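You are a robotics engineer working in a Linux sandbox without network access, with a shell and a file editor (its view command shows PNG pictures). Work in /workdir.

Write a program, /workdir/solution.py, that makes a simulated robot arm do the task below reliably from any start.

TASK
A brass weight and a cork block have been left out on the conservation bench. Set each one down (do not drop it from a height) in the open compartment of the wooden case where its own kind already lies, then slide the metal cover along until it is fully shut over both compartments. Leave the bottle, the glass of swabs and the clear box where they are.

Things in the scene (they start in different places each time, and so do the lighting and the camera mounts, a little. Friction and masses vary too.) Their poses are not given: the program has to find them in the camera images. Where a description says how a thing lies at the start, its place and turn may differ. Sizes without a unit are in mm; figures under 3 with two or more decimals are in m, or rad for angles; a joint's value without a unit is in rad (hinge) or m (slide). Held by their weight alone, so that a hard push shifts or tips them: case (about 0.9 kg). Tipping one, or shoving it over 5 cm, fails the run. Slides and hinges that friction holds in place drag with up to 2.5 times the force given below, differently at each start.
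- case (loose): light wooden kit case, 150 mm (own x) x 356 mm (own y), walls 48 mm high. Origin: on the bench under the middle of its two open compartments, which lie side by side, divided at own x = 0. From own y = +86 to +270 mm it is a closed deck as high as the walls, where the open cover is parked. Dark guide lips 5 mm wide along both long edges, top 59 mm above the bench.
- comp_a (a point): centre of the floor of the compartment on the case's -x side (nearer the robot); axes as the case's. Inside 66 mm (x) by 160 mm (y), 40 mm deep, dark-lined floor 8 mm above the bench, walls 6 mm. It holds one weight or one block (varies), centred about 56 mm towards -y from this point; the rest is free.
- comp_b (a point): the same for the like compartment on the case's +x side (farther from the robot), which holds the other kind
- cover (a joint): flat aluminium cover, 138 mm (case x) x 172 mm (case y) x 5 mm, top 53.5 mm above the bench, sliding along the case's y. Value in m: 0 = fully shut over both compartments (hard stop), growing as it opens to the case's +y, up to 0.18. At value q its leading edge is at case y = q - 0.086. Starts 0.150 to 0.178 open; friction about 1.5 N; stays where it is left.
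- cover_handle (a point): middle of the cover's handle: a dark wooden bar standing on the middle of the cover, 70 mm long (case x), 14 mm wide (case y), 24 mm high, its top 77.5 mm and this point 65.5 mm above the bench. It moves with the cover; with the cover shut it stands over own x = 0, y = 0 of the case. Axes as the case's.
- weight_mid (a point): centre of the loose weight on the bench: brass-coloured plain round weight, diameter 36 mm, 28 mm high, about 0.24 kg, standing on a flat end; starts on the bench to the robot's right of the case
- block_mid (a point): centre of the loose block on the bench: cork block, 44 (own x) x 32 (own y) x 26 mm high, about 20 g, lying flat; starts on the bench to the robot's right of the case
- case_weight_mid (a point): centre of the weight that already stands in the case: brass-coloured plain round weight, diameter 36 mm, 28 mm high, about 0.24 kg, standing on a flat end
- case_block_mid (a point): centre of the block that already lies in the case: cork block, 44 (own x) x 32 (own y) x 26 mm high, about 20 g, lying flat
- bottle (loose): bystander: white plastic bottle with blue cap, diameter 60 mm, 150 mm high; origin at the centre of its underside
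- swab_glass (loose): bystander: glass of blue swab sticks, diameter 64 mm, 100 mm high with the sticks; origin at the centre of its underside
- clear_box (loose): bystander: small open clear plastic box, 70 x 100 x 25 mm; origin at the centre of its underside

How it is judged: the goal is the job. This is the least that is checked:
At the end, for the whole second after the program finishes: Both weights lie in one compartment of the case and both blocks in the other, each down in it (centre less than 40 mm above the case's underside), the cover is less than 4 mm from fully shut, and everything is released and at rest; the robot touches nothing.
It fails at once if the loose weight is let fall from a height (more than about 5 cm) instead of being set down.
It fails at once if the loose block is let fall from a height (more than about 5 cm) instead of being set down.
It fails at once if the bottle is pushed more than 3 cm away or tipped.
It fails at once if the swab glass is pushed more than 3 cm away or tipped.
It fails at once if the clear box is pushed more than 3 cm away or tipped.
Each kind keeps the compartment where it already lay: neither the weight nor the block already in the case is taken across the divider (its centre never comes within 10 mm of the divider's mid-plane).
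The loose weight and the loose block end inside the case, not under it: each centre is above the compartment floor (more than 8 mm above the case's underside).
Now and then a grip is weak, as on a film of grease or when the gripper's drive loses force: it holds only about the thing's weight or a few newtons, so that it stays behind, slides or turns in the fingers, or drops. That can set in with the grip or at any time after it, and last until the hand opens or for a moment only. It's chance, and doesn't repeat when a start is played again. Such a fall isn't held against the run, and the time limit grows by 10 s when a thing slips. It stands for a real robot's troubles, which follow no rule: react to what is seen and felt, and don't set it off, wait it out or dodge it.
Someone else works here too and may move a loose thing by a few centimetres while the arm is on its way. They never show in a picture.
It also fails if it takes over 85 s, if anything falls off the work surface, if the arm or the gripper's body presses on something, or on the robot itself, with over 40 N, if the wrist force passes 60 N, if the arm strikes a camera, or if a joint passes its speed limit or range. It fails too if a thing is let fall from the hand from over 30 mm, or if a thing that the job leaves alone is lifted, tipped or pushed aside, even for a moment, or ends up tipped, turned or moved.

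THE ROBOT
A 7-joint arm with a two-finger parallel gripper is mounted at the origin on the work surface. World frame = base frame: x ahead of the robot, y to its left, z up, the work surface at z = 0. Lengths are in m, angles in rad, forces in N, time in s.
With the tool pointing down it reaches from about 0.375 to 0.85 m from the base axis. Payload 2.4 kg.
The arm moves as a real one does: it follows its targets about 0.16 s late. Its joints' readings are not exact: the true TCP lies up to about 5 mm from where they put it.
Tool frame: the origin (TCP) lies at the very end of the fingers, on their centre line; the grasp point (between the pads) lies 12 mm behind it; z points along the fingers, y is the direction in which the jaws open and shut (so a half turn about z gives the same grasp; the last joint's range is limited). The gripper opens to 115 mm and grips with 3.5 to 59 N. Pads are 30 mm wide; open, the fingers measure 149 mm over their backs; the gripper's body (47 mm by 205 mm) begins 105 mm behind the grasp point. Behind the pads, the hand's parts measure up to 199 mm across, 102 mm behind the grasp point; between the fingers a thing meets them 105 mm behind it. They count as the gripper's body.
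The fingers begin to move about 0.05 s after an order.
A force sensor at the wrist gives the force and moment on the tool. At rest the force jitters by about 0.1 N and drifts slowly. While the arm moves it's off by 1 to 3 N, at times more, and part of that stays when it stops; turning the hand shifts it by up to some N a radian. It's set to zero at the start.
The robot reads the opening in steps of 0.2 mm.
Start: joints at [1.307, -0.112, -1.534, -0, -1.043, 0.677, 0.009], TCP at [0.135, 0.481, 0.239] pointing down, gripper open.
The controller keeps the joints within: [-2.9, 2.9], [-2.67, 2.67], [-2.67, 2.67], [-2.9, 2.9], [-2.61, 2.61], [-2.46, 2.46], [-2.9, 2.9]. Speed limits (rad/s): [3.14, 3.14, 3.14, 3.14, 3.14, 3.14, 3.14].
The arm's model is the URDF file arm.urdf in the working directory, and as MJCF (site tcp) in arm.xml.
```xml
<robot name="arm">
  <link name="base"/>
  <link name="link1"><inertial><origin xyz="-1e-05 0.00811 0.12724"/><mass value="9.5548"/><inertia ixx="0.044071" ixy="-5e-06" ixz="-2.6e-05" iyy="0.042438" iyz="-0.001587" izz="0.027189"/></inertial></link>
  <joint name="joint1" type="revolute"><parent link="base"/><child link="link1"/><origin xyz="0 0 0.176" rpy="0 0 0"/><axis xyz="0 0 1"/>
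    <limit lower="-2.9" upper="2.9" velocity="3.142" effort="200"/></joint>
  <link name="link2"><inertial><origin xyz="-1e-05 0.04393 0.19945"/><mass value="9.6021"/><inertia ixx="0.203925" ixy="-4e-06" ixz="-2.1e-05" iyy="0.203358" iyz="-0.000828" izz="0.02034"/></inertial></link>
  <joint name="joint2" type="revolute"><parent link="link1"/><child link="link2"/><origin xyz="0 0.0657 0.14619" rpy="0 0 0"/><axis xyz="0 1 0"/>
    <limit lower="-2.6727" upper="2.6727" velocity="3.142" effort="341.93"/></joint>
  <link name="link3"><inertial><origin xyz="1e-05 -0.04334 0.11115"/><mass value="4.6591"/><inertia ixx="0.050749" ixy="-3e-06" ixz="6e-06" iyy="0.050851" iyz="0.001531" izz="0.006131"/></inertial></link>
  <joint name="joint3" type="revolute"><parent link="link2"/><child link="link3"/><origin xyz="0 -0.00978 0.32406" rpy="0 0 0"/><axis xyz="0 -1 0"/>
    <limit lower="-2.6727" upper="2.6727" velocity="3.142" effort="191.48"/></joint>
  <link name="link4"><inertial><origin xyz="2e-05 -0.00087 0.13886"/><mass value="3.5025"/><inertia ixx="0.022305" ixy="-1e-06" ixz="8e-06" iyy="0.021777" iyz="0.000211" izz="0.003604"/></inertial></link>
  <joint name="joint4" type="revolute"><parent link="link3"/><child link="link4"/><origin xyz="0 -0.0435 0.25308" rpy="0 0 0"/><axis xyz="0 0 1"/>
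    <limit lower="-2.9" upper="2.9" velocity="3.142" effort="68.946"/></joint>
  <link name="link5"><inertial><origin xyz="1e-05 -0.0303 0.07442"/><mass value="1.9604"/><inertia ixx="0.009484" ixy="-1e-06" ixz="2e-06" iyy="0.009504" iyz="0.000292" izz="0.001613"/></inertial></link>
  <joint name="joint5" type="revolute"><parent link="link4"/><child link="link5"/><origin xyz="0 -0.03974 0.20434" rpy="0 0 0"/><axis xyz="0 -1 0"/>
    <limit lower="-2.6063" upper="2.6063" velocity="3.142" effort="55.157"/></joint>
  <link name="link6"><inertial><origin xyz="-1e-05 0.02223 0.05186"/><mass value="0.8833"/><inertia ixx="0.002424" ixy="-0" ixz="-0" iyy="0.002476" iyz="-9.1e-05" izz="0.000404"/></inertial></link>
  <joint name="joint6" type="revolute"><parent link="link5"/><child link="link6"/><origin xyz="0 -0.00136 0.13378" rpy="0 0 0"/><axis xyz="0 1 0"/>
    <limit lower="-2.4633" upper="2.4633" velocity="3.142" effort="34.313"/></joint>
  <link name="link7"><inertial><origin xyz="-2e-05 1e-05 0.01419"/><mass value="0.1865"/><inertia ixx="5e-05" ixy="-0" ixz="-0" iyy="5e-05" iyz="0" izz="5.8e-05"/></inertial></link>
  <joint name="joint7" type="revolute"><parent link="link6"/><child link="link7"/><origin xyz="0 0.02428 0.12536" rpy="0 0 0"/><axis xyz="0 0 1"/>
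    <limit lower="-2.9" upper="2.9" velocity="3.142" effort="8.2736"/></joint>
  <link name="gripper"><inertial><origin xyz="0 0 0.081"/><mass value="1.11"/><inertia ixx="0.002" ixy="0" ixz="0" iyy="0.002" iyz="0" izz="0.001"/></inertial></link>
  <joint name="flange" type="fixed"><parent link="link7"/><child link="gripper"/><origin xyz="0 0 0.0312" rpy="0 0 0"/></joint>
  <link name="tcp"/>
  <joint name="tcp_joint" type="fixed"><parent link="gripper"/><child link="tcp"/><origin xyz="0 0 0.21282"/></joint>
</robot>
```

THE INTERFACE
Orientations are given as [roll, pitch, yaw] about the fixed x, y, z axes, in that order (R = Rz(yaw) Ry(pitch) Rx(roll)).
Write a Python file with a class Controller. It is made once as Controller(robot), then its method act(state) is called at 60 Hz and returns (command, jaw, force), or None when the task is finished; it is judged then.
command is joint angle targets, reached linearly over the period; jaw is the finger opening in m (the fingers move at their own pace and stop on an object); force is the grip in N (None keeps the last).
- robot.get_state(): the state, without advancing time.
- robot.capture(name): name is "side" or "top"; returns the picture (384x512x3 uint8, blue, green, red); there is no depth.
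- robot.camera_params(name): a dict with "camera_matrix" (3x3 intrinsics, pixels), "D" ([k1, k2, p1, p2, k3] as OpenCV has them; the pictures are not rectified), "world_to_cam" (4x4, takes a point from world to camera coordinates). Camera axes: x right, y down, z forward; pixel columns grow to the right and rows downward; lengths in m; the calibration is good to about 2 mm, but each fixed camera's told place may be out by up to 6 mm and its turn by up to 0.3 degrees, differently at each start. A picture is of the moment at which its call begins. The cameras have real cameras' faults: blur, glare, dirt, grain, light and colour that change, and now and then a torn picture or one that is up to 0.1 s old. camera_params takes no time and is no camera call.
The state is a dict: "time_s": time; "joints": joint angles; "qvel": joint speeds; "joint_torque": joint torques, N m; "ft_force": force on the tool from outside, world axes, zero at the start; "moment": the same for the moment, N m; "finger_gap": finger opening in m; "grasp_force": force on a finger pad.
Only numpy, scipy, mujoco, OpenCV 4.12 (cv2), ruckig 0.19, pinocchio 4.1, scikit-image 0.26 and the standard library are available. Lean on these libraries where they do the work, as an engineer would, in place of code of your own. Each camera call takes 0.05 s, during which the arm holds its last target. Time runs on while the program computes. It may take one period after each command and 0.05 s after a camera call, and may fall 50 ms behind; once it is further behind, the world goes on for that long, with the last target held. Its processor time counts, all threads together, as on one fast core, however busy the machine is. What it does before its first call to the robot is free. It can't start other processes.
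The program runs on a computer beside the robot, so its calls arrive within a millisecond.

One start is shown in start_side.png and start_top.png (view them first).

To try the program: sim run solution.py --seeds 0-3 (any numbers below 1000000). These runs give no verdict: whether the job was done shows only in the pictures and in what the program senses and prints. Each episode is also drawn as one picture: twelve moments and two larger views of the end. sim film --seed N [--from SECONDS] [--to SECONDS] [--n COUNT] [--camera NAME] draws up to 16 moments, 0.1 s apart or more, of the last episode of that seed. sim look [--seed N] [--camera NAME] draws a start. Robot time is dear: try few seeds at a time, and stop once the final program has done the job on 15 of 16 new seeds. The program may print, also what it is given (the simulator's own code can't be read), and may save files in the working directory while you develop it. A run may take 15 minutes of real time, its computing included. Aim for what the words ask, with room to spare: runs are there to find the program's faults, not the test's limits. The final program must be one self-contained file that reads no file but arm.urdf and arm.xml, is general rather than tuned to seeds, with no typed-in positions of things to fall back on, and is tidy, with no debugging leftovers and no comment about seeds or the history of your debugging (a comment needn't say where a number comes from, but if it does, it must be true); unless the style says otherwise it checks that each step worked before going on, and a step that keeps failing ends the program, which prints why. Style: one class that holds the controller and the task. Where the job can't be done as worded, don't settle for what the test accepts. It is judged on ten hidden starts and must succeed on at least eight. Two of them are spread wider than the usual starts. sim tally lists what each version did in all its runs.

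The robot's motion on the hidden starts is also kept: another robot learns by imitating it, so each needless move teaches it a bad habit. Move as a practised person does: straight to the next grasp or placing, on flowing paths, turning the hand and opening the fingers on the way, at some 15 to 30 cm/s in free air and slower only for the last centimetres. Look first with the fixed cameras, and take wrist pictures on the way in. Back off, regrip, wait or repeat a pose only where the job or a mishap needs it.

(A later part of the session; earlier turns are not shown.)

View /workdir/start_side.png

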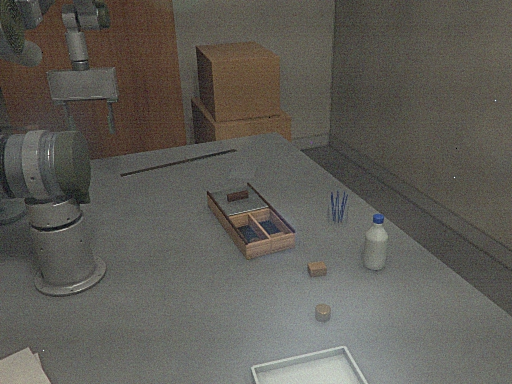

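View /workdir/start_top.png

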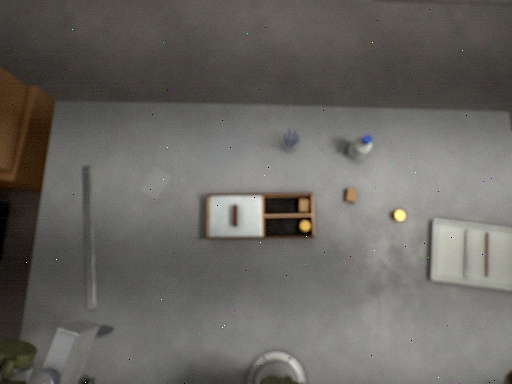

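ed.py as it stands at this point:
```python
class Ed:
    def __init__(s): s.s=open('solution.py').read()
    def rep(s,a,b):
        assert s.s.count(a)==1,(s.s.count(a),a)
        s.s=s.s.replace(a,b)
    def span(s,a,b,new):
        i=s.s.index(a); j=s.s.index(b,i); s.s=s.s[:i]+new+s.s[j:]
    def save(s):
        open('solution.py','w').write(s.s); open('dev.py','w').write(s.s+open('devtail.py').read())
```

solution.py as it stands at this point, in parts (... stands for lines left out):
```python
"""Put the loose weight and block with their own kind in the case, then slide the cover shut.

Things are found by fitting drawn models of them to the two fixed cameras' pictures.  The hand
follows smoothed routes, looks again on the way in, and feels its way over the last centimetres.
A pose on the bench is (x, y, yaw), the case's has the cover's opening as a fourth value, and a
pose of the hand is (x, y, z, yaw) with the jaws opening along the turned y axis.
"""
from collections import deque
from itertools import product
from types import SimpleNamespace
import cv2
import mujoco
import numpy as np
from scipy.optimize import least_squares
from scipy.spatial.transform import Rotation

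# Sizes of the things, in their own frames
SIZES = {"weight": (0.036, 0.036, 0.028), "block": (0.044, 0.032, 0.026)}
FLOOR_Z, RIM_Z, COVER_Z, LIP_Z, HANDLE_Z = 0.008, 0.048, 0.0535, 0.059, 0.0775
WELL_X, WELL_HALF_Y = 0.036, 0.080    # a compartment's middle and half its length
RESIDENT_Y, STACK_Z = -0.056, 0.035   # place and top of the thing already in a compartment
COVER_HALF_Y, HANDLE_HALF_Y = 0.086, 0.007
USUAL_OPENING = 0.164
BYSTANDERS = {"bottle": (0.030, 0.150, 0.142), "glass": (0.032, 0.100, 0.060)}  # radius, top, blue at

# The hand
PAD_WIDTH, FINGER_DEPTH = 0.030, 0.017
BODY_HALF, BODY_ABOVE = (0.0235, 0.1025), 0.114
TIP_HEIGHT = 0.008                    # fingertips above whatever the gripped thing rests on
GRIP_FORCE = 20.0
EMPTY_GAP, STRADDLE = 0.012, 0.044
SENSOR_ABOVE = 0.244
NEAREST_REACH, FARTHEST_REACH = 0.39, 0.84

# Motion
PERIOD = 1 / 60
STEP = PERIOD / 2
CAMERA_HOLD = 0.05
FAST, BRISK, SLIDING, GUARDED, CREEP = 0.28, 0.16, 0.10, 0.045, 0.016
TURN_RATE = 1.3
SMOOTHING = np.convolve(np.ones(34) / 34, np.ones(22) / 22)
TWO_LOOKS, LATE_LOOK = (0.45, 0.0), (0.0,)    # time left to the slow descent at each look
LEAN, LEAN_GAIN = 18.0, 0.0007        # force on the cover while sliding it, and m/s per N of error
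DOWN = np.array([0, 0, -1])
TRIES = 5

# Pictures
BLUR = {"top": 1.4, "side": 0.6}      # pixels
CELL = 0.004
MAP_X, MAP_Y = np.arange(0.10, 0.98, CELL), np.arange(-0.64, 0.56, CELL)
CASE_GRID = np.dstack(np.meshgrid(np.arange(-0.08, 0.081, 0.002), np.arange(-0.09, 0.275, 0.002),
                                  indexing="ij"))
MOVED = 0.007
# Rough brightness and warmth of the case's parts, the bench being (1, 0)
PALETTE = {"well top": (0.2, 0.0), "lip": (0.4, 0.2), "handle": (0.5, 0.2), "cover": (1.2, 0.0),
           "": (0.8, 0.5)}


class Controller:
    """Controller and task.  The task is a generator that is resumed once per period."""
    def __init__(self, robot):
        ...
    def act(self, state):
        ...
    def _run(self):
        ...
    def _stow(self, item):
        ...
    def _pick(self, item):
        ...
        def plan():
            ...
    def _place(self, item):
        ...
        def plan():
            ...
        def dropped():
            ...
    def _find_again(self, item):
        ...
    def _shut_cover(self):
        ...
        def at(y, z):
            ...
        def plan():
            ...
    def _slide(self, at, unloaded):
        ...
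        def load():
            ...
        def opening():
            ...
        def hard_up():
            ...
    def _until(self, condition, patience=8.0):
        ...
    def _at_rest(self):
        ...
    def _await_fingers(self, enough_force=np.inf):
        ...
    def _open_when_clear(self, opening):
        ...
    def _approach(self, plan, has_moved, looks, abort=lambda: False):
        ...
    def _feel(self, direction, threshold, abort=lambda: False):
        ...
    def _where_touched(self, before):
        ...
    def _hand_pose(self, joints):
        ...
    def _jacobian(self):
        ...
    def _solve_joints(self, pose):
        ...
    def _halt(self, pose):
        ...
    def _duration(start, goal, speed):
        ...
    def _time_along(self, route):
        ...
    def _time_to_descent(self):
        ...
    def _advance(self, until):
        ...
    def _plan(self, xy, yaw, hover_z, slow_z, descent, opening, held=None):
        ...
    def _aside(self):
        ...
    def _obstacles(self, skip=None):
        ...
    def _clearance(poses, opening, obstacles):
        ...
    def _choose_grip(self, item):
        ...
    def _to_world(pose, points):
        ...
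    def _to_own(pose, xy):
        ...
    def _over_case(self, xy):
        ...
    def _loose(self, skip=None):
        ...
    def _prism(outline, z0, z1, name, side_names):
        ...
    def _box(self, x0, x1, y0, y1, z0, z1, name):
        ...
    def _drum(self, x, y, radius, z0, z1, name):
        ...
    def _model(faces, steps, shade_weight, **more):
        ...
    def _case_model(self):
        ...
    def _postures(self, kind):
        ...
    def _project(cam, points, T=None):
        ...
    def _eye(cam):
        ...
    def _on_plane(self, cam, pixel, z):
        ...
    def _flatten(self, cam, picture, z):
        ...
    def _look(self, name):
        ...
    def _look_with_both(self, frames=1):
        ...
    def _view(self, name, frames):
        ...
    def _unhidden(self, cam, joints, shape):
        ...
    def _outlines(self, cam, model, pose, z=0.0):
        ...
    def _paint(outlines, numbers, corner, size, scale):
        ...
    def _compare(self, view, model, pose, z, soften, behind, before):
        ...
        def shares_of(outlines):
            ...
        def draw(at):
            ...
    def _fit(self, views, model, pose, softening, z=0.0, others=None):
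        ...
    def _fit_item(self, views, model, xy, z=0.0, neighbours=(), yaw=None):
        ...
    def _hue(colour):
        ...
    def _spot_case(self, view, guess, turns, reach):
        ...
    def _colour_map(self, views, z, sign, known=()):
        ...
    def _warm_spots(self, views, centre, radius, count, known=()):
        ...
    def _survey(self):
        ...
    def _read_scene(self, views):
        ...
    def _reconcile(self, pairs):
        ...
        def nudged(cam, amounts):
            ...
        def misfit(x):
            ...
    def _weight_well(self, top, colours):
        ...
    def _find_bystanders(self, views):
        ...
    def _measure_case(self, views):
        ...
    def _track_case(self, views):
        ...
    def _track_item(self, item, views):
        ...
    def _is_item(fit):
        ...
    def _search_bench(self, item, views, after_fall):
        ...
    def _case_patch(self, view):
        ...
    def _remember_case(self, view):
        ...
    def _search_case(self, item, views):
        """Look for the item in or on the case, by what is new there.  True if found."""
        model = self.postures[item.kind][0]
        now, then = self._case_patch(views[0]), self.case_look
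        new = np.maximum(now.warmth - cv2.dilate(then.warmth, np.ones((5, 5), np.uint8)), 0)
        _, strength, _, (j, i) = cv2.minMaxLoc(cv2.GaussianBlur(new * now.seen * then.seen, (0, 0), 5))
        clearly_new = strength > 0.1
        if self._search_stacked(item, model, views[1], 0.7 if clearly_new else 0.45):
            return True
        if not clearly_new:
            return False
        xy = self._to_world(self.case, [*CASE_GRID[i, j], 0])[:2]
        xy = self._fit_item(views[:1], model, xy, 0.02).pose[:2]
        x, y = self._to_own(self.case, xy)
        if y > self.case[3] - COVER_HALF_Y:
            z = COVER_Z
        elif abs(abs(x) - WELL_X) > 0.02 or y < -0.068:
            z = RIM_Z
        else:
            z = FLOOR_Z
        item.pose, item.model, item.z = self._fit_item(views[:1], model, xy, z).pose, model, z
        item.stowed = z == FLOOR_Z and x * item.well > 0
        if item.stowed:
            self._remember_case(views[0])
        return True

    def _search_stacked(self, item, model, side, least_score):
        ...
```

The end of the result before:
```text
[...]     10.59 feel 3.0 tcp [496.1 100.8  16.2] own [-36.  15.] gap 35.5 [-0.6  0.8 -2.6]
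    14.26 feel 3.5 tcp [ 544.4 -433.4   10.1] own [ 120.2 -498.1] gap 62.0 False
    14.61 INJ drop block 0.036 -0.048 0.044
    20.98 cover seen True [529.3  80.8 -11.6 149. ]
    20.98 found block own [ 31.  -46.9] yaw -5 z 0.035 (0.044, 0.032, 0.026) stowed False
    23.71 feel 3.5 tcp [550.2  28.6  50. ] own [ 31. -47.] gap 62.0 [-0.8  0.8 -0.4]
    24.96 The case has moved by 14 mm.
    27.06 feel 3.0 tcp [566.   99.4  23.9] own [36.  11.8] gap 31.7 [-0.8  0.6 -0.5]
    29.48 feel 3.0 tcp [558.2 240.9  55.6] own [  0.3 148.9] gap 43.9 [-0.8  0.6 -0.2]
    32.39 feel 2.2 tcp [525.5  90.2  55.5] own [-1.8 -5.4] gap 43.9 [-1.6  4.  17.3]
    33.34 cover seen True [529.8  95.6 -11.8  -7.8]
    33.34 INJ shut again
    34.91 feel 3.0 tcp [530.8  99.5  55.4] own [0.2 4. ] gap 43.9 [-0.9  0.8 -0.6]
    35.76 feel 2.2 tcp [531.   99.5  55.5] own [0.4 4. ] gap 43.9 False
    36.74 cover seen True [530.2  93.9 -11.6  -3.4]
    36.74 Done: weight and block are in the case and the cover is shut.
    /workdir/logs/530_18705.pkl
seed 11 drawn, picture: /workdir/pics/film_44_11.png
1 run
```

```bash
cd /workdir; python3 - <<'E'
from ed import Ed
e=Ed()
e.rep("        clearly_new = strength > 0.1\n","")
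e.rep("0.7 if clearly_new else 0.45","0.7 if strength > 0.2 else 0.45")
e.rep("if not clearly_new:","if strength < 0.1:")
e.rep("COVER_HALF_Y, HANDLE_HALF_Y = 0.086, 0.007\nUSUAL_OPENING = 0.164\n","COVER_HALF_Y, HANDLE_HALF_Y = 0.086, 0.007\nUSUAL_OPENING = 0.164                 # middle of the range in which the cover starts\n")
e.rep("SENSOR_ABOVE = 0.244\n","SENSOR_ABOVE = 0.244                  # the wrist sensor's height over the TCP\n")
e.rep("MOVED = 0.007\n","MOVED = 0.007                         # smaller changes of a pose are taken for noise\n")
e.rep("EMPTY_GAP, STRADDLE = 0.012, 0.044\n","EMPTY_GAP, STRADDLE = 0.012, 0.044    # gap of a hand that holds nothing, and around the handle\n")
e.rep("""Things are found by""","""A compartment is called a well here, and the thing that already lies in it its resident.
Things are found by""")
e.save()
E
python3 - <<'E'
import pickle,glob,numpy as np
for f in sorted(glob.glob('logs/*_18[1-7]*.pkl')):
    L=pickle.load(open(f,'rb'))['log']; on=np.flatnonzero((L[:,11]>10)&(abs(L[:,7]-.0555)<.001))
    if len(on)<100: continue
    a=on[0]; b=on[np.r_[np.diff(on)>20,True]][0]; base=L[a-45:a-30,9:12].mean(0); d=L[b,5:7]-L[a,5:7]; d/=np.linalg.norm(d)
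    F=-(L[a:b+1,9:11]-base[:2])@d; rem=(L[b,5:7]-L[a:b+1,5:7])@d; Fs=np.convolve(F,np.ones(5)/5,'same'); z=(rem<.022)&(rem>.004)
    rise=np.array([F[i]-F[i-13:i-5].mean() if i>13 else 0 for i in range(len(F))]); run=(rem>.004)&(rem<rem[0]-.02)
    print(f,'drag near end max %.1f  worst rise while sliding %.1f  peak at stop %.1f  min lean %.1f'%(Fs[z].max(),rise[run].max(),F[rem<.004].max(),(L[a:b+1,11]-base[2])[run].min()))
E
sed -n 420,900p solution.py
```

```text
logs/499_18463.pkl drag near end max 2.8  worst rise while sliding 0.7  peak at stop 7.9  min lean 13.7
logs/505_18128.pkl drag near end max 2.9  worst rise while sliding 0.7  peak at stop 8.1  min lean 13.3
logs/506_18277.pkl drag near end max 2.3  worst rise while sliding 0.6  peak at stop 7.5  min lean 15.6
logs/512_18387.pkl drag near end max 2.2  worst rise while sliding 0.5  peak at stop 6.7  min lean 15.5
logs/523_18365.pkl drag near end max 3.4  worst rise while sliding 0.7  peak at stop 8.9  min lean 13.6
logs/530_18705.pkl drag near end max 3.6  worst rise while sliding 0.8  peak at stop 7.5  min lean 16.3
logs/538_18133.pkl drag near end max 3.9  worst rise while sliding 0.6  peak at stop 8.1  min lean 16.2
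logs/557_18130.pkl drag near end max 3.9  worst rise while sliding 0.9  peak at stop 7.8  min lean 16.9
logs/584_18127.pkl drag near end max 3.2  worst rise while sliding 0.7  peak at stop 7.0  min lean 16.5
logs/584_18462.pkl drag near end max 3.1  worst rise while sliding 0.5  peak at stop 6.2  min lean 13.9
logs/625_18298.pkl drag near end max 3.7  worst rise while sliding 0.7  peak at stop 7.8  min lean 17.0
logs/639_18463.pkl drag near end max 3.9  worst rise while sliding 0.7  peak at stop 6.9  min lean 16.6
logs/660_18463.pkl drag near end max 2.0  worst rise while sliding 0.6  peak at stop 5.6  min lean 16.7
        sideways = np.array([start[1] - end[1], end[0] - start[0]]) / max(span, 1e-6)
        s = np.linspace(0, 1, 17)[:, None]
        obstacles = self._obstacles(held)
        nearest = min(NEAREST_REACH, np.hypot(*start[:2]), np.hypot(*xy))
        best = None
        for lift_z, bulge, rise in product({max(start[2], 0.055), max(start[2], 0.1)},
                                           (0, 0.12, -0.12, 0.3, -0.3), (0.06, 0.3)):
            first = np.r_[start[:2], lift_z, start[3]]
            arc = first + s * (end - first) + 4 * s * (1 - s) * span * np.r_[bulge * sideways, rise, 0]
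            room = self._clearance(arc - [0, 0, 0.012 * bool(held), 0], opening, obstacles)
            cost = (lift_z + np.linalg.norm(np.diff(arc[:, :3], axis=0), axis=1).sum()
                    + 30 * np.maximum(0.022 - room, 0).mean() + 10 * max(0.012 - room.min(), 0)
                    + 10 * max(nearest - np.hypot(arc[:, 0], arc[:, 1]).min(), 0))
            if best is None or cost < best[0]:
                best = cost, arc
        self.route = [(pose, FAST if span > 0.06 else BRISK) for pose in best[1]]
        self.route += [(np.r_[xy, z, yaw], speed) for z, speed in [(slow_z, BRISK)] + descent]

    def _aside(self):
        """A place for the hand from which the arm hides neither the case nor the bench by it."""
        bearing = np.arctan2(self.case[1], self.case[0]) - 0.95
        return 0.42 * np.array([np.cos(bearing), np.sin(bearing)])

    def _obstacles(self, skip=None):
        """Rows of x, y, yaw, two half sizes, rounding radius and top."""
        q = self.case[3]
        parts = [(x, 0.092, 0.003, 0.178, LIP_Z) for x in (-0.072, 0.072)]
        parts += [(0, 0, 0.003, 0.086, RIM_Z), (0, -0.083, 0.075, 0.003, RIM_Z),
                  (0, 0.175, 0.075, 0.095, RIM_Z), (0, q, 0.069, COVER_HALF_Y, COVER_Z),
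                  (0, q, 0.035, HANDLE_HALF_Y, HANDLE_Z), (0, RESIDENT_Y, 0.058, 0.018, STACK_Z)]
        rows = [(*self._to_world(self.case, [x, y, 0])[:2], self.case[2], a, b, 0, top)
                for x, y, a, b, top in parts]
        rows += [(*xy, 0, 0, 0, *BYSTANDERS[name][:2]) for name, xy in self.bystanders.items()]
        for item in self._loose(skip):
            a, b, height = item.model.size
            shape = (0, 0, a / 2) if item.model.round else (a / 2, b / 2, 0)
            rows.append((*item.pose, *shape, item.z + height))
        return np.array(rows)

    @staticmethod
    def _clearance(poses, opening, obstacles):
        """Least distance from the fingers and the gripper's body to an obstacle, per pose."""
        ys = opening / 2 + np.array([0, FINGER_DEPTH])
        hand = np.array(
            [(x, y, 0) for x in np.linspace(-0.5, 0.5, 4) * PAD_WIDTH for y in (*ys, *-ys, 0)]
            + [(x, y, BODY_ABOVE) for x in (-BODY_HALF[0], BODY_HALF[0])
               for y in np.linspace(-1, 1, 9) * BODY_HALF[1]])
        flat = (poses[:, :1] + 1j * poses[:, 1:2]
                + (hand[:, 0] + 1j * hand[:, 1]) * np.exp(1j * poses[:, 3:]))
        x, y, yaw, a, b, radius, top = obstacles.T
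        own = (flat[..., None] - (x + 1j * y)) * np.exp(-1j * yaw)
        dx, dy = np.abs(own.real) - a, np.abs(own.imag) - b
        beside = np.hypot(np.maximum(dx, 0), np.maximum(dy, 0)) + np.minimum(np.maximum(dx, dy), 0)
        above = (poses[:, 2:3] + hand[:, 2])[..., None] - top
        return np.maximum(beside - radius, above).min(axis=(1, 2))

    def _choose_grip(self, item):
        """The turn and opening that leave most room, preferring to be lined up with the case."""
        a, b, _ = item.model.size
        if item.model.round:
            ways = [(turn, a) for turn in np.radians(np.arange(-80, 91, 10))]
        else:
            turn = item.pose[2] - self.case[2]
            ways = [((t + np.pi / 2) % np.pi - np.pi / 2, width)
                    for t, width in ((turn, b), (turn + np.pi / 2, a))]
            if item.z == FLOOR_Z:     # between the walls the fingers square the block up as they close
                ways = [(0.0, a * abs(np.sin(turn)) + b * abs(np.cos(turn)))]
        obstacles = self._obstacles(item)
        grips = []
        for (turn, width), play in product(ways, (0.030, 0.020)):
            yaw = self.case[2] + turn
            pose = np.array([[*item.pose[:2], item.z + TIP_HEIGHT, yaw]])
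            room = self._clearance(pose, width + play, obstacles)[0]
            cost = max(0.016 - room, 0) + 0.003 * abs(turn) + 0.4 * width - 0.3 * play
            grips.append(SimpleNamespace(cost=cost, room=room, yaw=yaw, opening=width + play))
        return min(grips, key=lambda grip: grip.cost)

    # ---------------------------------------------------------------- shapes

    @staticmethod
    def _to_world(pose, points):
        c, s = np.cos(pose[2]), np.sin(pose[2])
        return np.asarray(points) @ np.array([[c, s, 0], [-s, c, 0], [0, 0, 1]]) + [*pose[:2], 0]

    @staticmethod
    def _to_own(pose, xy):
        c, s = np.cos(pose[2]), np.sin(pose[2])
        return (np.asarray(xy) - pose[:2]) @ np.array([[c, -s], [s, c]])

    def _over_case(self, xy):
        x, y = self._to_own(self.case, xy)
        return abs(x) < 0.09 and -0.1 < y < 0.28

    def _loose(self, skip=None):
        return [item for item in self.items.values() if item is not skip and not item.stowed]

    @staticmethod
    def _prism(outline, z0, z1, name, side_names):
        """Faces as (corners, label), anticlockwise seen from outside; the top comes last."""
        ends = zip(outline, np.roll(outline, -1, axis=0), side_names)
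        return ([(np.array([[*a, z0], [*b, z0], [*b, z1], [*a, z1]]), f"{name} {side}")
                 for a, b, side in ends] + [(np.c_[outline, np.full(len(outline), z1)], f"{name} top")])

    def _box(self, x0, x1, y0, y1, z0, z1, name):
        outline = np.array([[x0, y0], [x1, y0], [x1, y1], [x0, y1]])
        return self._prism(outline, z0, z1, name, ("-y", "+x", "+y", "-x"))

    def _drum(self, x, y, radius, z0, z1, name):
        angles = np.arange(16) * np.pi / 8
        outline = np.c_[x + radius * np.cos(angles), y + radius * np.sin(angles)]
        return self._prism(outline, z0, z1, name, ["side"] * 16)

    @staticmethod
    def _model(faces, steps, shade_weight, **more):
        """steps: sizes of a small change in each fitted value of the pose."""
        counts, labels = [len(corners) for corners, _ in faces], [label for _, label in faces]
        return SimpleNamespace(
            points=np.vstack([corners for corners, _ in faces]), starts=np.cumsum([0] + counts),
            labels=labels, steps=np.array(steps), gain=np.float32([shade_weight, 1, 1]),
            slides=np.repeat([label.startswith(("cover", "handle")) for label in labels], counts), **more)

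    def _case_model(self):
        """The case with its cover shut, faces in drawing order for a camera on the robot's side."""
        shell = self._box(-0.075, 0.075, -0.086, 0.27, 0, RIM_Z, "case")
        faces = shell[-1:]
        for x in (WELL_X, -WELL_X):
            faces += self._box(x - 0.033, x + 0.033, -WELL_HALF_Y, WELL_HALF_Y, RIM_Z, FLOOR_Z, "well")
            faces += self._drum(x, RESIDENT_Y, 0.018, FLOOR_Z, STACK_Z, f"resident{x:+}")
        faces += shell[:-1]
        for x in (-0.072, 0, 0.072):
            faces += self._box(x - 0.003, x + 0.003, -0.086, 0.08, 0, RIM_Z, "rim")[-1:]
        faces += self._box(-0.075, 0.075, -0.086, -0.08, 0, RIM_Z, "rim")[-1:]
        faces += self._box(0.07, 0.075, -0.086, 0.27, RIM_Z, LIP_Z, "lip")
        faces += self._box(-0.069, 0.069, -COVER_HALF_Y, COVER_HALF_Y, RIM_Z, COVER_Z, "cover")
        faces += self._box(-0.075, -0.07, -0.086, 0.27, RIM_Z, LIP_Z, "lip")
        faces += self._box(-0.035, 0.035, -HANDLE_HALF_Y, HANDLE_HALF_Y, COVER_Z, HANDLE_Z, "handle")
        return self._model(faces, [0.002, 0.002, 0.012, 0.002], 0.7)

    def _postures(self, kind):
        """Models of an item lying flat and, as it may after a fall, on its side."""
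        a, b, height = SIZES[kind]
        is_round = kind == "weight"
        faces = (self._drum(0, 0, a / 2, 0, height, kind) if is_round
                 else self._box(-a / 2, a / 2, -b / 2, b / 2, 0, height, kind))
        faces.append((faces[-1][0][::-1] * [1, 1, 0], f"{kind} underside"))
        tipped = [(corners[:, [0, 2, 1]] * [1, -1, 1] + [0, height / 2, b / 2], label)
                  for corners, label in faces]
        steps = [0.0015, 0.0015, 0.1]
        return [self._model(faces, steps[:2] if is_round else steps, 0.35,
                            size=(a, b, height), round=is_round),
                self._model(tipped, steps, 0.35, size=(a, height, b), round=False)]

    # ---------------------------------------------------------------- pictures

    @staticmethod
    def _project(cam, points, T=None):
        T = cam.T if T is None else T
        k1, k2, p1, p2, k3 = cam.D
        seen = points @ T[:3, :3].T + T[:3, 3]
        x, y = seen[..., 0] / seen[..., 2], seen[..., 1] / seen[..., 2]
        r2 = x * x + y * y
        radial = 1 + r2 * (k1 + r2 * (k2 + r2 * k3))
        u = x * radial + 2 * p1 * x * y + p2 * (r2 + 2 * x * x)
        v = y * radial + 2 * p2 * x * y + p1 * (r2 + 2 * y * y)
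        return np.stack([cam.K[0, 0] * u + cam.K[0, 2], cam.K[1, 1] * v + cam.K[1, 2]], axis=-1)

    @staticmethod
    def _eye(cam):
        return -cam.T[:3, :3].T @ cam.T[:3, 3]

    def _on_plane(self, cam, pixel, z):
        ray = cv2.undistortPoints(np.float64(pixel).reshape(1, 1, 2), cam.K, cam.D).ravel()
        ray, eye = cam.T[:3, :3].T @ [*ray, 1], self._eye(cam)
        return (eye + ray * (z - eye[2]) / ray[2])[:2]

    def _flatten(self, cam, picture, z):
        """The picture laid on the level plane at height z, over MAP_X by MAP_Y."""
        if z not in cam.maps:
            grid = np.dstack([*np.meshgrid(MAP_X, MAP_Y, indexing="ij"),
                              np.full((len(MAP_X), len(MAP_Y)), z)])
            cam.maps[z] = self._project(cam, grid).astype(np.float32)
        return cv2.remap(picture, cam.maps[z], None, cv2.INTER_LINEAR)

    def _look(self, name):
        """One picture on the move: the target is first sent ahead by half the camera's hold."""
        yield CAMERA_HOLD / 2
        return self._view(name, 1)

    def _look_with_both(self, frames=1):
        """A view from each camera, with the arm at rest."""
        yield
        return [self._view(name, frames) for name in self.cams]

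    def _view(self, name, frames):
        """A picture as brightness, warmth and greenness relative to the bench, the arm masked."""
        cam, joints = self.cams[name], self.state["joints"]
        shots = [self.robot.capture(name) for _ in range(frames)]
        self.state = self.robot.get_state()
        picture = shots[0]
        if frames == 3:
            a, b, c = shots
            picture = np.maximum(np.minimum(a, b), np.minimum(np.maximum(a, b), c))
        if name == "top":
            picture = cv2.medianBlur(picture, 3)
        seen = self._unhidden(cam, joints, picture.shape[:2])
        middle = np.s_[45:175:4, 60:250:4]
        samples = self._flatten(cam, picture, 0.014)[middle][self._flatten(cam, seen, 0.014)[middle] > 0]
        mix = np.array([[1 / 3, 1 / 3, 1 / 3], [-1, 0, 1], [-0.5, 1, -0.5]])
        mix = mix / np.maximum(np.median(samples, axis=0), 8)
        return SimpleNamespace(cam=cam, seen=seen, image=cv2.transform(picture.astype(np.float32), mix))

    def _unhidden(self, cam, joints, shape):
        x, y, z, yaw = self._hand_pose(joints)
        mask = np.ones(shape, np.uint8)
        links = self.kin.xpos[1:]
        for a, b, radius in zip(links, links[1:], (0.12, 0.12, 0.11, 0.09, 0.11, 0.07, 0.06)):
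            ends = np.array([a, b])
            depth = max((ends @ cam.T[2, :3] + cam.T[2, 3]).min(), 0.2)
            pixels = np.clip(self._project(cam, ends), -2000, 2000).astype(int).tolist()
            cv2.line(mask, *pixels, 0, int(2 * radius * cam.K[0, 0] / depth))
        fingers = (0.026, self.state["finger_gap"] / 2 + 0.024, -0.010, BODY_ABOVE)
        for a, b, z0, z1 in (fingers, (0.036, 0.112, BODY_ABOVE - 0.008, 0.225)):
            corners = self._to_world((x, y, yaw), list(product((-a, a), (-b, b), (z + z0, z + z1))))
            cv2.fillConvexPoly(mask, cv2.convexHull(self._project(cam, corners).astype(np.int32)), 0)
        return mask.astype(np.float32)

    def _outlines(self, cam, model, pose, z=0.0):
        """The faces turned to the camera, as (pixels, label)."""
        points = model.points + [0, 0, z]
        if len(pose) > 3:
            points[model.slides, 1] += pose[3]
        pixels, first = self._project(cam, self._to_world(pose, points)), model.starts[:-1]
        a, b = pixels[first + 1] - pixels[first], pixels[first + 2] - pixels[first + 1]
        facing = np.flatnonzero(a[:, 0] * b[:, 1] < a[:, 1] * b[:, 0])
        return [(pixels[first[i]:model.starts[i + 1]], model.labels[i]) for i in facing]

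    @staticmethod
    def _paint(outlines, numbers, corner, size, scale):
        canvas = np.zeros((round(size[1] * scale), round(size[0] * scale)), np.uint8)
        for pixels, label in outlines:
            fine = np.rint(((pixels - corner + 0.5) * scale - 0.5) * 16).astype(np.int32)
            cv2.fillConvexPoly(canvas, fine, numbers[label], cv2.LINE_8, 4)
        return canvas

    # ---------------------------------------------------------------- fitting

    def _compare(self, view, model, pose, z, soften, behind, before):
        """Draw the model, give each face the colour that fits best, and linearise what is left.

        Returns the Gauss-Newton terms, the colours and a score: the share of the misfit without
        the thing that drawing it removes.  None if too little of the thing is in view.
        """
        own = self._outlines(view.cam, model, pose, z)
        pixels, margin = np.vstack([p for p, _ in own]), 4 + 2 * soften
        corner = np.maximum(pixels.min(axis=0) - margin, 0).astype(int)
        far = np.minimum(pixels.max(axis=0) + margin + 1, view.seen.shape[::-1]).astype(int)
        if (far - corner).min() < 8:
            return None
        width, height = size = (far - corner).tolist()
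        window = np.s_[corner[1]:far[1], corner[0]:far[0]]
        scale = 3 if width * height > 2500 else 6
        blur = np.hypot(BLUR[view.cam.name], soften)
        behind, before = ([(p, label) for p, label in others
                           if (p.max(axis=0) > corner).all() and (p.min(axis=0) < far).all()]
                          for others in (behind, before))
        labels = dict.fromkeys(label for _, label in behind + own + before)
        numbers = {label: i + 1 for i, label in enumerate(labels)}
        count = len(numbers) + 1

        cell = (np.arange(height * scale) // scale * width)[:, None] + np.arange(width * scale) // scale

        def shares_of(outlines):
            canvas = self._paint(outlines, numbers, corner, size, scale)
            hits = np.bincount((cell * count + canvas).ravel(), minlength=width * height * count)
            return cv2.GaussianBlur(np.float32(hits).reshape(height, width, count) / scale ** 2, (0, 0), blur)

        shares = shares_of(behind + own + before)
        covered = shares[..., list({numbers[label] for _, label in own})].sum(axis=2)
        near = cv2.dilate(np.uint8(covered > 0.3), np.ones((int(7 + 2 * soften),) * 2, np.uint8))
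        if (view.seen[window] * covered).sum() <= 0.3 * covered.sum():
            return None
        used = near * view.seen[window] > 0
        patch = cv2.GaussianBlur(view.image[window], (0, 0), soften) if soften else view.image[window]
        A, Y = shares[used], patch[used] * model.gain
        mean = Y.mean(axis=0)
        trust, ridge = np.ones(len(Y), np.float32), 0.05 * np.eye(count, dtype=np.float32)
        for _ in range(2):
            solver = np.linalg.inv((A.T * trust) @ A + ridge) @ (A.T * trust)
            colours = solver @ (Y - mean) + mean
            left = Y - A @ colours
            error = (left * left).sum(axis=1)
            trust = 1 / (1 + error / (9 * np.median(error) + 1e-4))

        unexplained = Y - mean
        if behind or before:
            B = shares_of(behind + before)[used]
            unexplained -= B @ np.linalg.solve(B.T @ B + ridge, B.T @ unexplained)

        table = np.zeros((256, 1, 3), np.float32)
        table[:count, 0] = colours

        def draw(at):
            moved = [face for face in self._outlines(view.cam, model, at, z) if face[1] in numbers]
            outlines = behind + moved + before
            fine = cv2.LUT(cv2.merge([self._paint(outlines, numbers, corner, size, scale)] * 3), table)
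            return cv2.resize(fine, size, interpolation=cv2.INTER_AREA)

        slopes = []
        for step, nudge in zip(model.steps, np.eye(len(pose))):
            change = draw(pose + step * nudge) - draw(pose - step * nudge)
            slope = cv2.GaussianBlur(change, (0, 0), blur)[used] / (2 * step)
            slopes.append(slope - A @ (solver @ slope))
        slopes = np.array(slopes)
        weighted = (slopes * trust[:, None]).reshape(len(slopes), -1) / np.average(error + 1e-5, weights=trust)
        return SimpleNamespace(
            hessian=weighted @ slopes.reshape(len(slopes), -1).T, gradient=weighted @ left.ravel(),
            score=1 - error.sum() / ((unexplained ** 2).sum() + 1e-6),
            colours={label: colours[i] - colours[0] * [0, 1, 1] for label, i in numbers.items()})

    def _fit(self, views, model, pose, softening, z=0.0, others=None):
        """Refine a pose, one step per entry of softening (extra blur in pixels)."""
        pose, terms = np.array(pose, float), []
        others = others or [([], [])] * len(views)
        for soften in softening:
            terms = [self._compare(view, model, pose, z, soften, *rest) for view, rest in zip(views, others)]
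            terms = [term for term in terms if term]
            if not terms:
                return SimpleNamespace(pose=pose, score=0.0, model=model, terms=[])
            step = np.linalg.solve(sum(t.hessian for t in terms) + np.diag(0.1 / model.steps ** 2),
                                   sum(t.gradient for t in terms))
            pose[:len(step)] += np.clip(step, -4 * model.steps, 4 * model.steps)
        return SimpleNamespace(pose=pose, score=np.mean([t.score for t in terms]), model=model, terms=terms)

    def _fit_item(self, views, model, xy, z=0.0, neighbours=(), yaw=None):
        """Fit an item near xy, with the case and its neighbours drawn around it."""
        others = []
        for view in views:
            eye = self._eye(view.cam)[:2]
            behind, before = self._outlines(view.cam, self.case_model, self.case), []
            if z == FLOOR_Z:
                before = [face for face in behind if face[1].startswith(("rim", "lip", "case -", "cover"))]
                behind = [face for face in behind if not face[1].startswith("resident")]
            for other in neighbours:
                nearer = np.linalg.norm(other.pose[:2] - eye) < np.linalg.norm(xy - eye)
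                (before if nearer else behind).extend(self._outlines(view.cam, other.model, other.pose))
            others.append((behind, before))
        yaws = [yaw] if yaw is not None else [0.0] if model.round else [0.0, 1.05, -1.05]
        best = max((self._fit(views, model, [*xy, start], [1.5, 1, 0], z, others) for start in yaws),
                   key=lambda fit: fit.score)
        return self._fit(views, model, best.pose, [0, 0], z, others)

    @staticmethod
    def _hue(colour):
        """Higher for brass than for cork."""
        return np.clip(np.degrees(np.arctan2(colour[2], colour[1])), -15, 15)

    def _spot_case(self, view, guess, turns, reach):
        """Coarse pose of the case: slide drawings of it over the picture, at half size."""
        cam = view.cam
        image = np.clip(view.image[..., :2] - np.float32([1, 0]), -1, 0.6) * view.seen[..., None]
        image = cv2.resize(image, None, fx=0.5, fy=0.5, interpolation=cv2.INTER_AREA)
        image = cv2.copyMakeBorder(image, *[reach + 60] * 4, cv2.BORDER_CONSTANT, value=0)
        parts = list(PALETTE)
        table = np.float32([(1, 0), *PALETTE.values()]) - np.float32([1, 0])
        numbers = {label: 1 + next(i for i, part in enumerate(parts) if label.startswith(part))
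                   for label in self.case_model.labels}
        origin = self._project(cam, np.r_[guess[:2], RIM_Z])
        best = None
        for turn in turns:
            pose = guess + [0, 0, turn, 0]
            outlines = self._outlines(cam, self.case_model, pose)
            pixels = np.vstack([p for p, _ in outlines])
            corner = (pixels.min(axis=0) // 2 - 3).astype(int)
            size = (np.ptp(pixels, axis=0) // 2 + 8).astype(int)
            drawing = table[self._paint(outlines, numbers, 2 * corner, 2 * size, 1)]
            drawing = cv2.GaussianBlur(cv2.resize(drawing, size.tolist(), interpolation=cv2.INTER_AREA), (0, 0), 0.8)
            (u, v), (width, height) = corner + 60, size + 2 * reach
            match = cv2.matchTemplate(image[v:v + height, u:u + width], drawing, cv2.TM_CCOEFF_NORMED)
            _, score, _, place = cv2.minMaxLoc(match)
            if best is None or score > best[0]:
                best = score, np.r_[self._on_plane(cam, origin + 2 * (np.array(place) - reach), RIM_Z), pose[2:]]
        return best[1]

    def _colour_map(self, views, z, sign, known=()):
        """How much warmer (sign 1) or bluer (-1) than its surroundings each spot of a plane is.

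        The case and the known items are left out.
        """
        total = weight = 0
        for view in views:
            mask = view.seen.copy()
            for model, pose in [(self.case_model, self.case)] + [(k.model, k.pose) for k in known]:
                pixels = np.vstack([p for p, _ in self._outlines(view.cam, model, pose)])
                hull = cv2.convexHull(np.rint(pixels).astype(np.int32))
                cv2.fillConvexPoly(mask, hull, 0)
                cv2.polylines(mask, [hull], True, 0, 4)
            flat, seen = self._flatten(view.cam, view.image, z), self._flatten(view.cam, mask, z)
            tint = np.clip(sign * flat[..., 1] / (0.5 + 0.5 * flat[..., 0]), -0.15, 0.5) * seen
            around = cv2.blur(tint, (25, 25)) / (cv2.blur(seen, (25, 25)) + 1e-3)
            inside = cv2.GaussianBlur(seen, (0, 0), 2.5)
            total = total + cv2.GaussianBlur(tint, (0, 0), 2.5) - inside * around
            weight = weight + inside
        return total / np.maximum(weight, 0.7)

    def _warm_spots(self, views, centre, radius, count, known=()):
        """The warmest item-sized spots on the bench within a circle."""
        warmth = self._colour_map(views, 0.014, 1, known)
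        warmth[np.hypot(MAP_X[:, None] - centre[0], MAP_Y - centre[1]) > radius] = 0
        spots = []
        for _ in range(count):
            _, strength, _, (j, i) = cv2.minMaxLoc(warmth)
            if strength > 0.11:
                spots.append(np.array([MAP_X[i], MAP_Y[j]]))
            cv2.circle(warmth, (j, i), 9, 0, -1)
        return spots

    # ---------------------------------------------------------------- finding things

    def _survey(self):
        problem = None
        for _ in range(3):
            problem = self._read_scene((yield from self._look_with_both(frames=3)))
            if problem is None:
                return
        raise RuntimeError(problem)

    def _read_scene(self, views):
        """Find everything in the first pictures.  Returns what went wrong, if anything."""
        top, side = views
        middle = self._on_plane(top.cam, top.cam.K[:2, 2], RIM_Z)
        rough = self._spot_case(top, np.r_[middle, 0, USUAL_OPENING], np.radians(np.arange(-42, 43, 7)), 56)
        from_top = self._fit([top], self.case_model, rough, [2, 1, 0, 0])
        from_side = self._fit([side], self.case_model, from_top.pose, [2, 2, 1, 0, 0])
        if from_top.score < 0.6 or from_side.score < 0.4:
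            return "the case is not to be seen"
        self.case = from_top.pose
        marks = [[0, -0.07, RIM_Z], [0, 0.2, RIM_Z]]
        pairs = list(zip(self._to_world(from_top.pose, marks), self._to_world(from_side.pose, marks)))
        self._reconcile(pairs)
        self.case = self._fit(views, self.case_model, self.case, [1, 0, 0]).pose

        spots = self._warm_spots(views, (0, 0), FARTHEST_REACH, 3)
        fits = [{kind: self._fit_item(views, self.postures[kind][0], xy) for kind in SIZES} for xy in spots]
        choices = [(a["weight"], b["block"]) for a in fits for b in fits if a is not b]
        if not choices:
            return "the loose weight and block are not both to be seen"
        weight, block = max(choices, key=lambda pair: pair[0].score + pair[1].score)
        well = self._weight_well(top, from_top.terms[0].colours)
        for kind, fit, other, x in (("weight", weight, block, well), ("block", block, weight, -well)):
            fit = self._fit_item(views, fit.model, fit.pose[:2], 0, [other], fit.pose[2])
            if fit.score < 0.5:
                return f"the loose {kind} is not to be made out"
            self.items[kind] = SimpleNamespace(
                kind=kind, model=fit.model, pose=fit.pose, z=0.0, well=x, stowed=False, grip=None)
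        self._find_bystanders(views)
        self.case_look = self._case_patch(top)
        return None

    def _reconcile(self, pairs):
        """Nudge both cameras, as little as possible, until they put the paired points together."""
        cams = list(self.cams.values())
        points = np.array(pairs)
        pixels = [self._project(cam, points[:, i]) for i, cam in enumerate(cams)]

        def nudged(cam, amounts):
            change = np.eye(4)
            change[:3, :3] = Rotation.from_rotvec(np.radians(0.13) * amounts[:3]).as_matrix()
            change[:3, 3] = 0.003 * amounts[3:]
            return change @ cam.T

        def misfit(x):
            true = np.c_[x[12:].reshape(-1, 2), points[:, 0, 2]]
            errors = [self._project(cam, true, nudged(cam, amounts)) - seen
                      for cam, amounts, seen in zip(cams, (x[:6], x[6:12]), pixels)]
            return np.r_[x[:12], np.ravel(errors) / 0.3]

        x = least_squares(misfit, np.r_[np.zeros(12), points[:, 0, :2].ravel()], method="lm", max_nfev=100).x
        for cam, amounts in zip(cams, (x[:6], x[6:12])):
            cam.T, cam.maps = nudged(cam, amounts), {}

    def _weight_well(self, top, colours):
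```

```bash
cd /workdir; python3 - <<'E'
from ed import Ed
e=Ed()
e.rep("""            cost = max(0.016 - room, 0) + 0.003 * abs(turn) + 0.4 * width - 0.3 * play
""","""            cost = (max(0.016 - room, 0) + 3 * max(0.006 - room, 0)
                    + 0.003 * abs(turn) + 0.4 * width - 0.3 * play)
""")
e.rep("COVER_HALF_Y, HANDLE_HALF_Y = 0.086, 0.007","COVER_HALF_Y, HANDLE_HALF_Y = 0.086, 0.007")
e.save()
E
sim run solution.py --seeds 1000-1007 | tee r1.txt
```

```text
seed 1000: ran (24.68 s, 0.38 s of it while the program computed)
  peaks (forces smoothed over 0.04 s; joint_speed as a share of its limit): {'wrist_N': 26.21, 'joint_speed': 0.22}; upsets: ['weight was moved 30 mm at 3.8 s']
  printed:
    The weight has moved by 30 mm.
    Done: weight and block are in the case and the cover is shut.
seed 1001: ran (21.87 s, 0.59 s of it while the program computed)
  peaks (forces smoothed over 0.04 s; joint_speed as a share of its limit): {'wrist_N': 27.29, 'joint_speed': 0.23}; upsets: ['weight was moved 31 mm at 3.6 s']
  printed:
    The weight has moved by 34 mm.
    Done: weight and block are in the case and the cover is shut.
seed 1002: ran (23.42 s, 0.46 s of it while the program computed)
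  peaks (forces smoothed over 0.04 s; joint_speed as a share of its limit): {'wrist_N': 27.49, 'joint_speed': 0.19}
  printed:
    Done: weight and block are in the case and the cover is shut.
seed 1003: ran (22.57 s, 0.52 s of it while the program computed)
  peaks (forces smoothed over 0.04 s; joint_speed as a share of its limit): {'wrist_N': 25.58, 'joint_speed': 0.42}; upsets: ['weight was moved 34 mm at 3.5 s']
  printed:
    The weight has moved by 33 mm.
    Done: weight and block are in the case and the cover is shut.
seed 1004: ran (24.61 s, 0.49 s of it while the program computed)
  peaks (forces smoothed over 0.04 s; joint_speed as a share of its limit): {'wrist_N': 27.4, 'joint_speed': 0.34}; upsets: ['weight was moved 32 mm at 3.8 s']
  printed:
    The weight has moved by 31 mm.
    Done: weight and block are in the case and the cover is shut.
seed 1005: ran (24.7 s, 0.52 s of it while the program computed)
  peaks (forces smoothed over 0.04 s; joint_speed as a share of its limit): {'wrist_N': 28.46, 'joint_speed': 0.21}
  printed:
    Done: weight and block are in the case and the cover is shut.
seed 1006: ran (23.71 s, 0.49 s of it while the program computed)
  peaks (forces smoothed over 0.04 s; joint_speed as a share of its limit): {'wrist_N': 28.09, 'joint_speed': 0.24}; upsets: ['weight was moved 27 mm at 3.9 s']
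  printed:
    The weight has moved by 27 mm.
    Done: weight and block are in the case and the cover is shut.
seed 1007: ran (23.32 s, 0.49 s of it while the program computed)
  peaks (forces smoothed over 0.04 s; joint_speed as a share of its limit): {'wrist_N': 27.7, 'joint_speed': 0.46}; upsets: ['weight was moved 19 mm at 3.6 s']
  printed:
    The weight has moved by 19 mm.
    Done: weight and block are in the case and the cover is shut.
seed 1000 drawn, picture: /workdir/pics/film_52_1000.png
seed 1001 drawn, picture: /workdir/pics/film_52_1001.png
seed 1002 drawn, picture: /workdir/pics/film_52_1002.png
seed 1003 drawn, picture: /workdir/pics/film_52_1003.png
seed 1004 drawn, picture: /workdir/pics/film_52_1004.png
seed 1005 drawn, picture: /workdir/pics/film_52_1005.png
seed 1006 drawn, picture: /workdir/pics/film_52_1006.png
seed 1007 drawn, picture: /workdir/pics/film_52_1007.png
8 run
```

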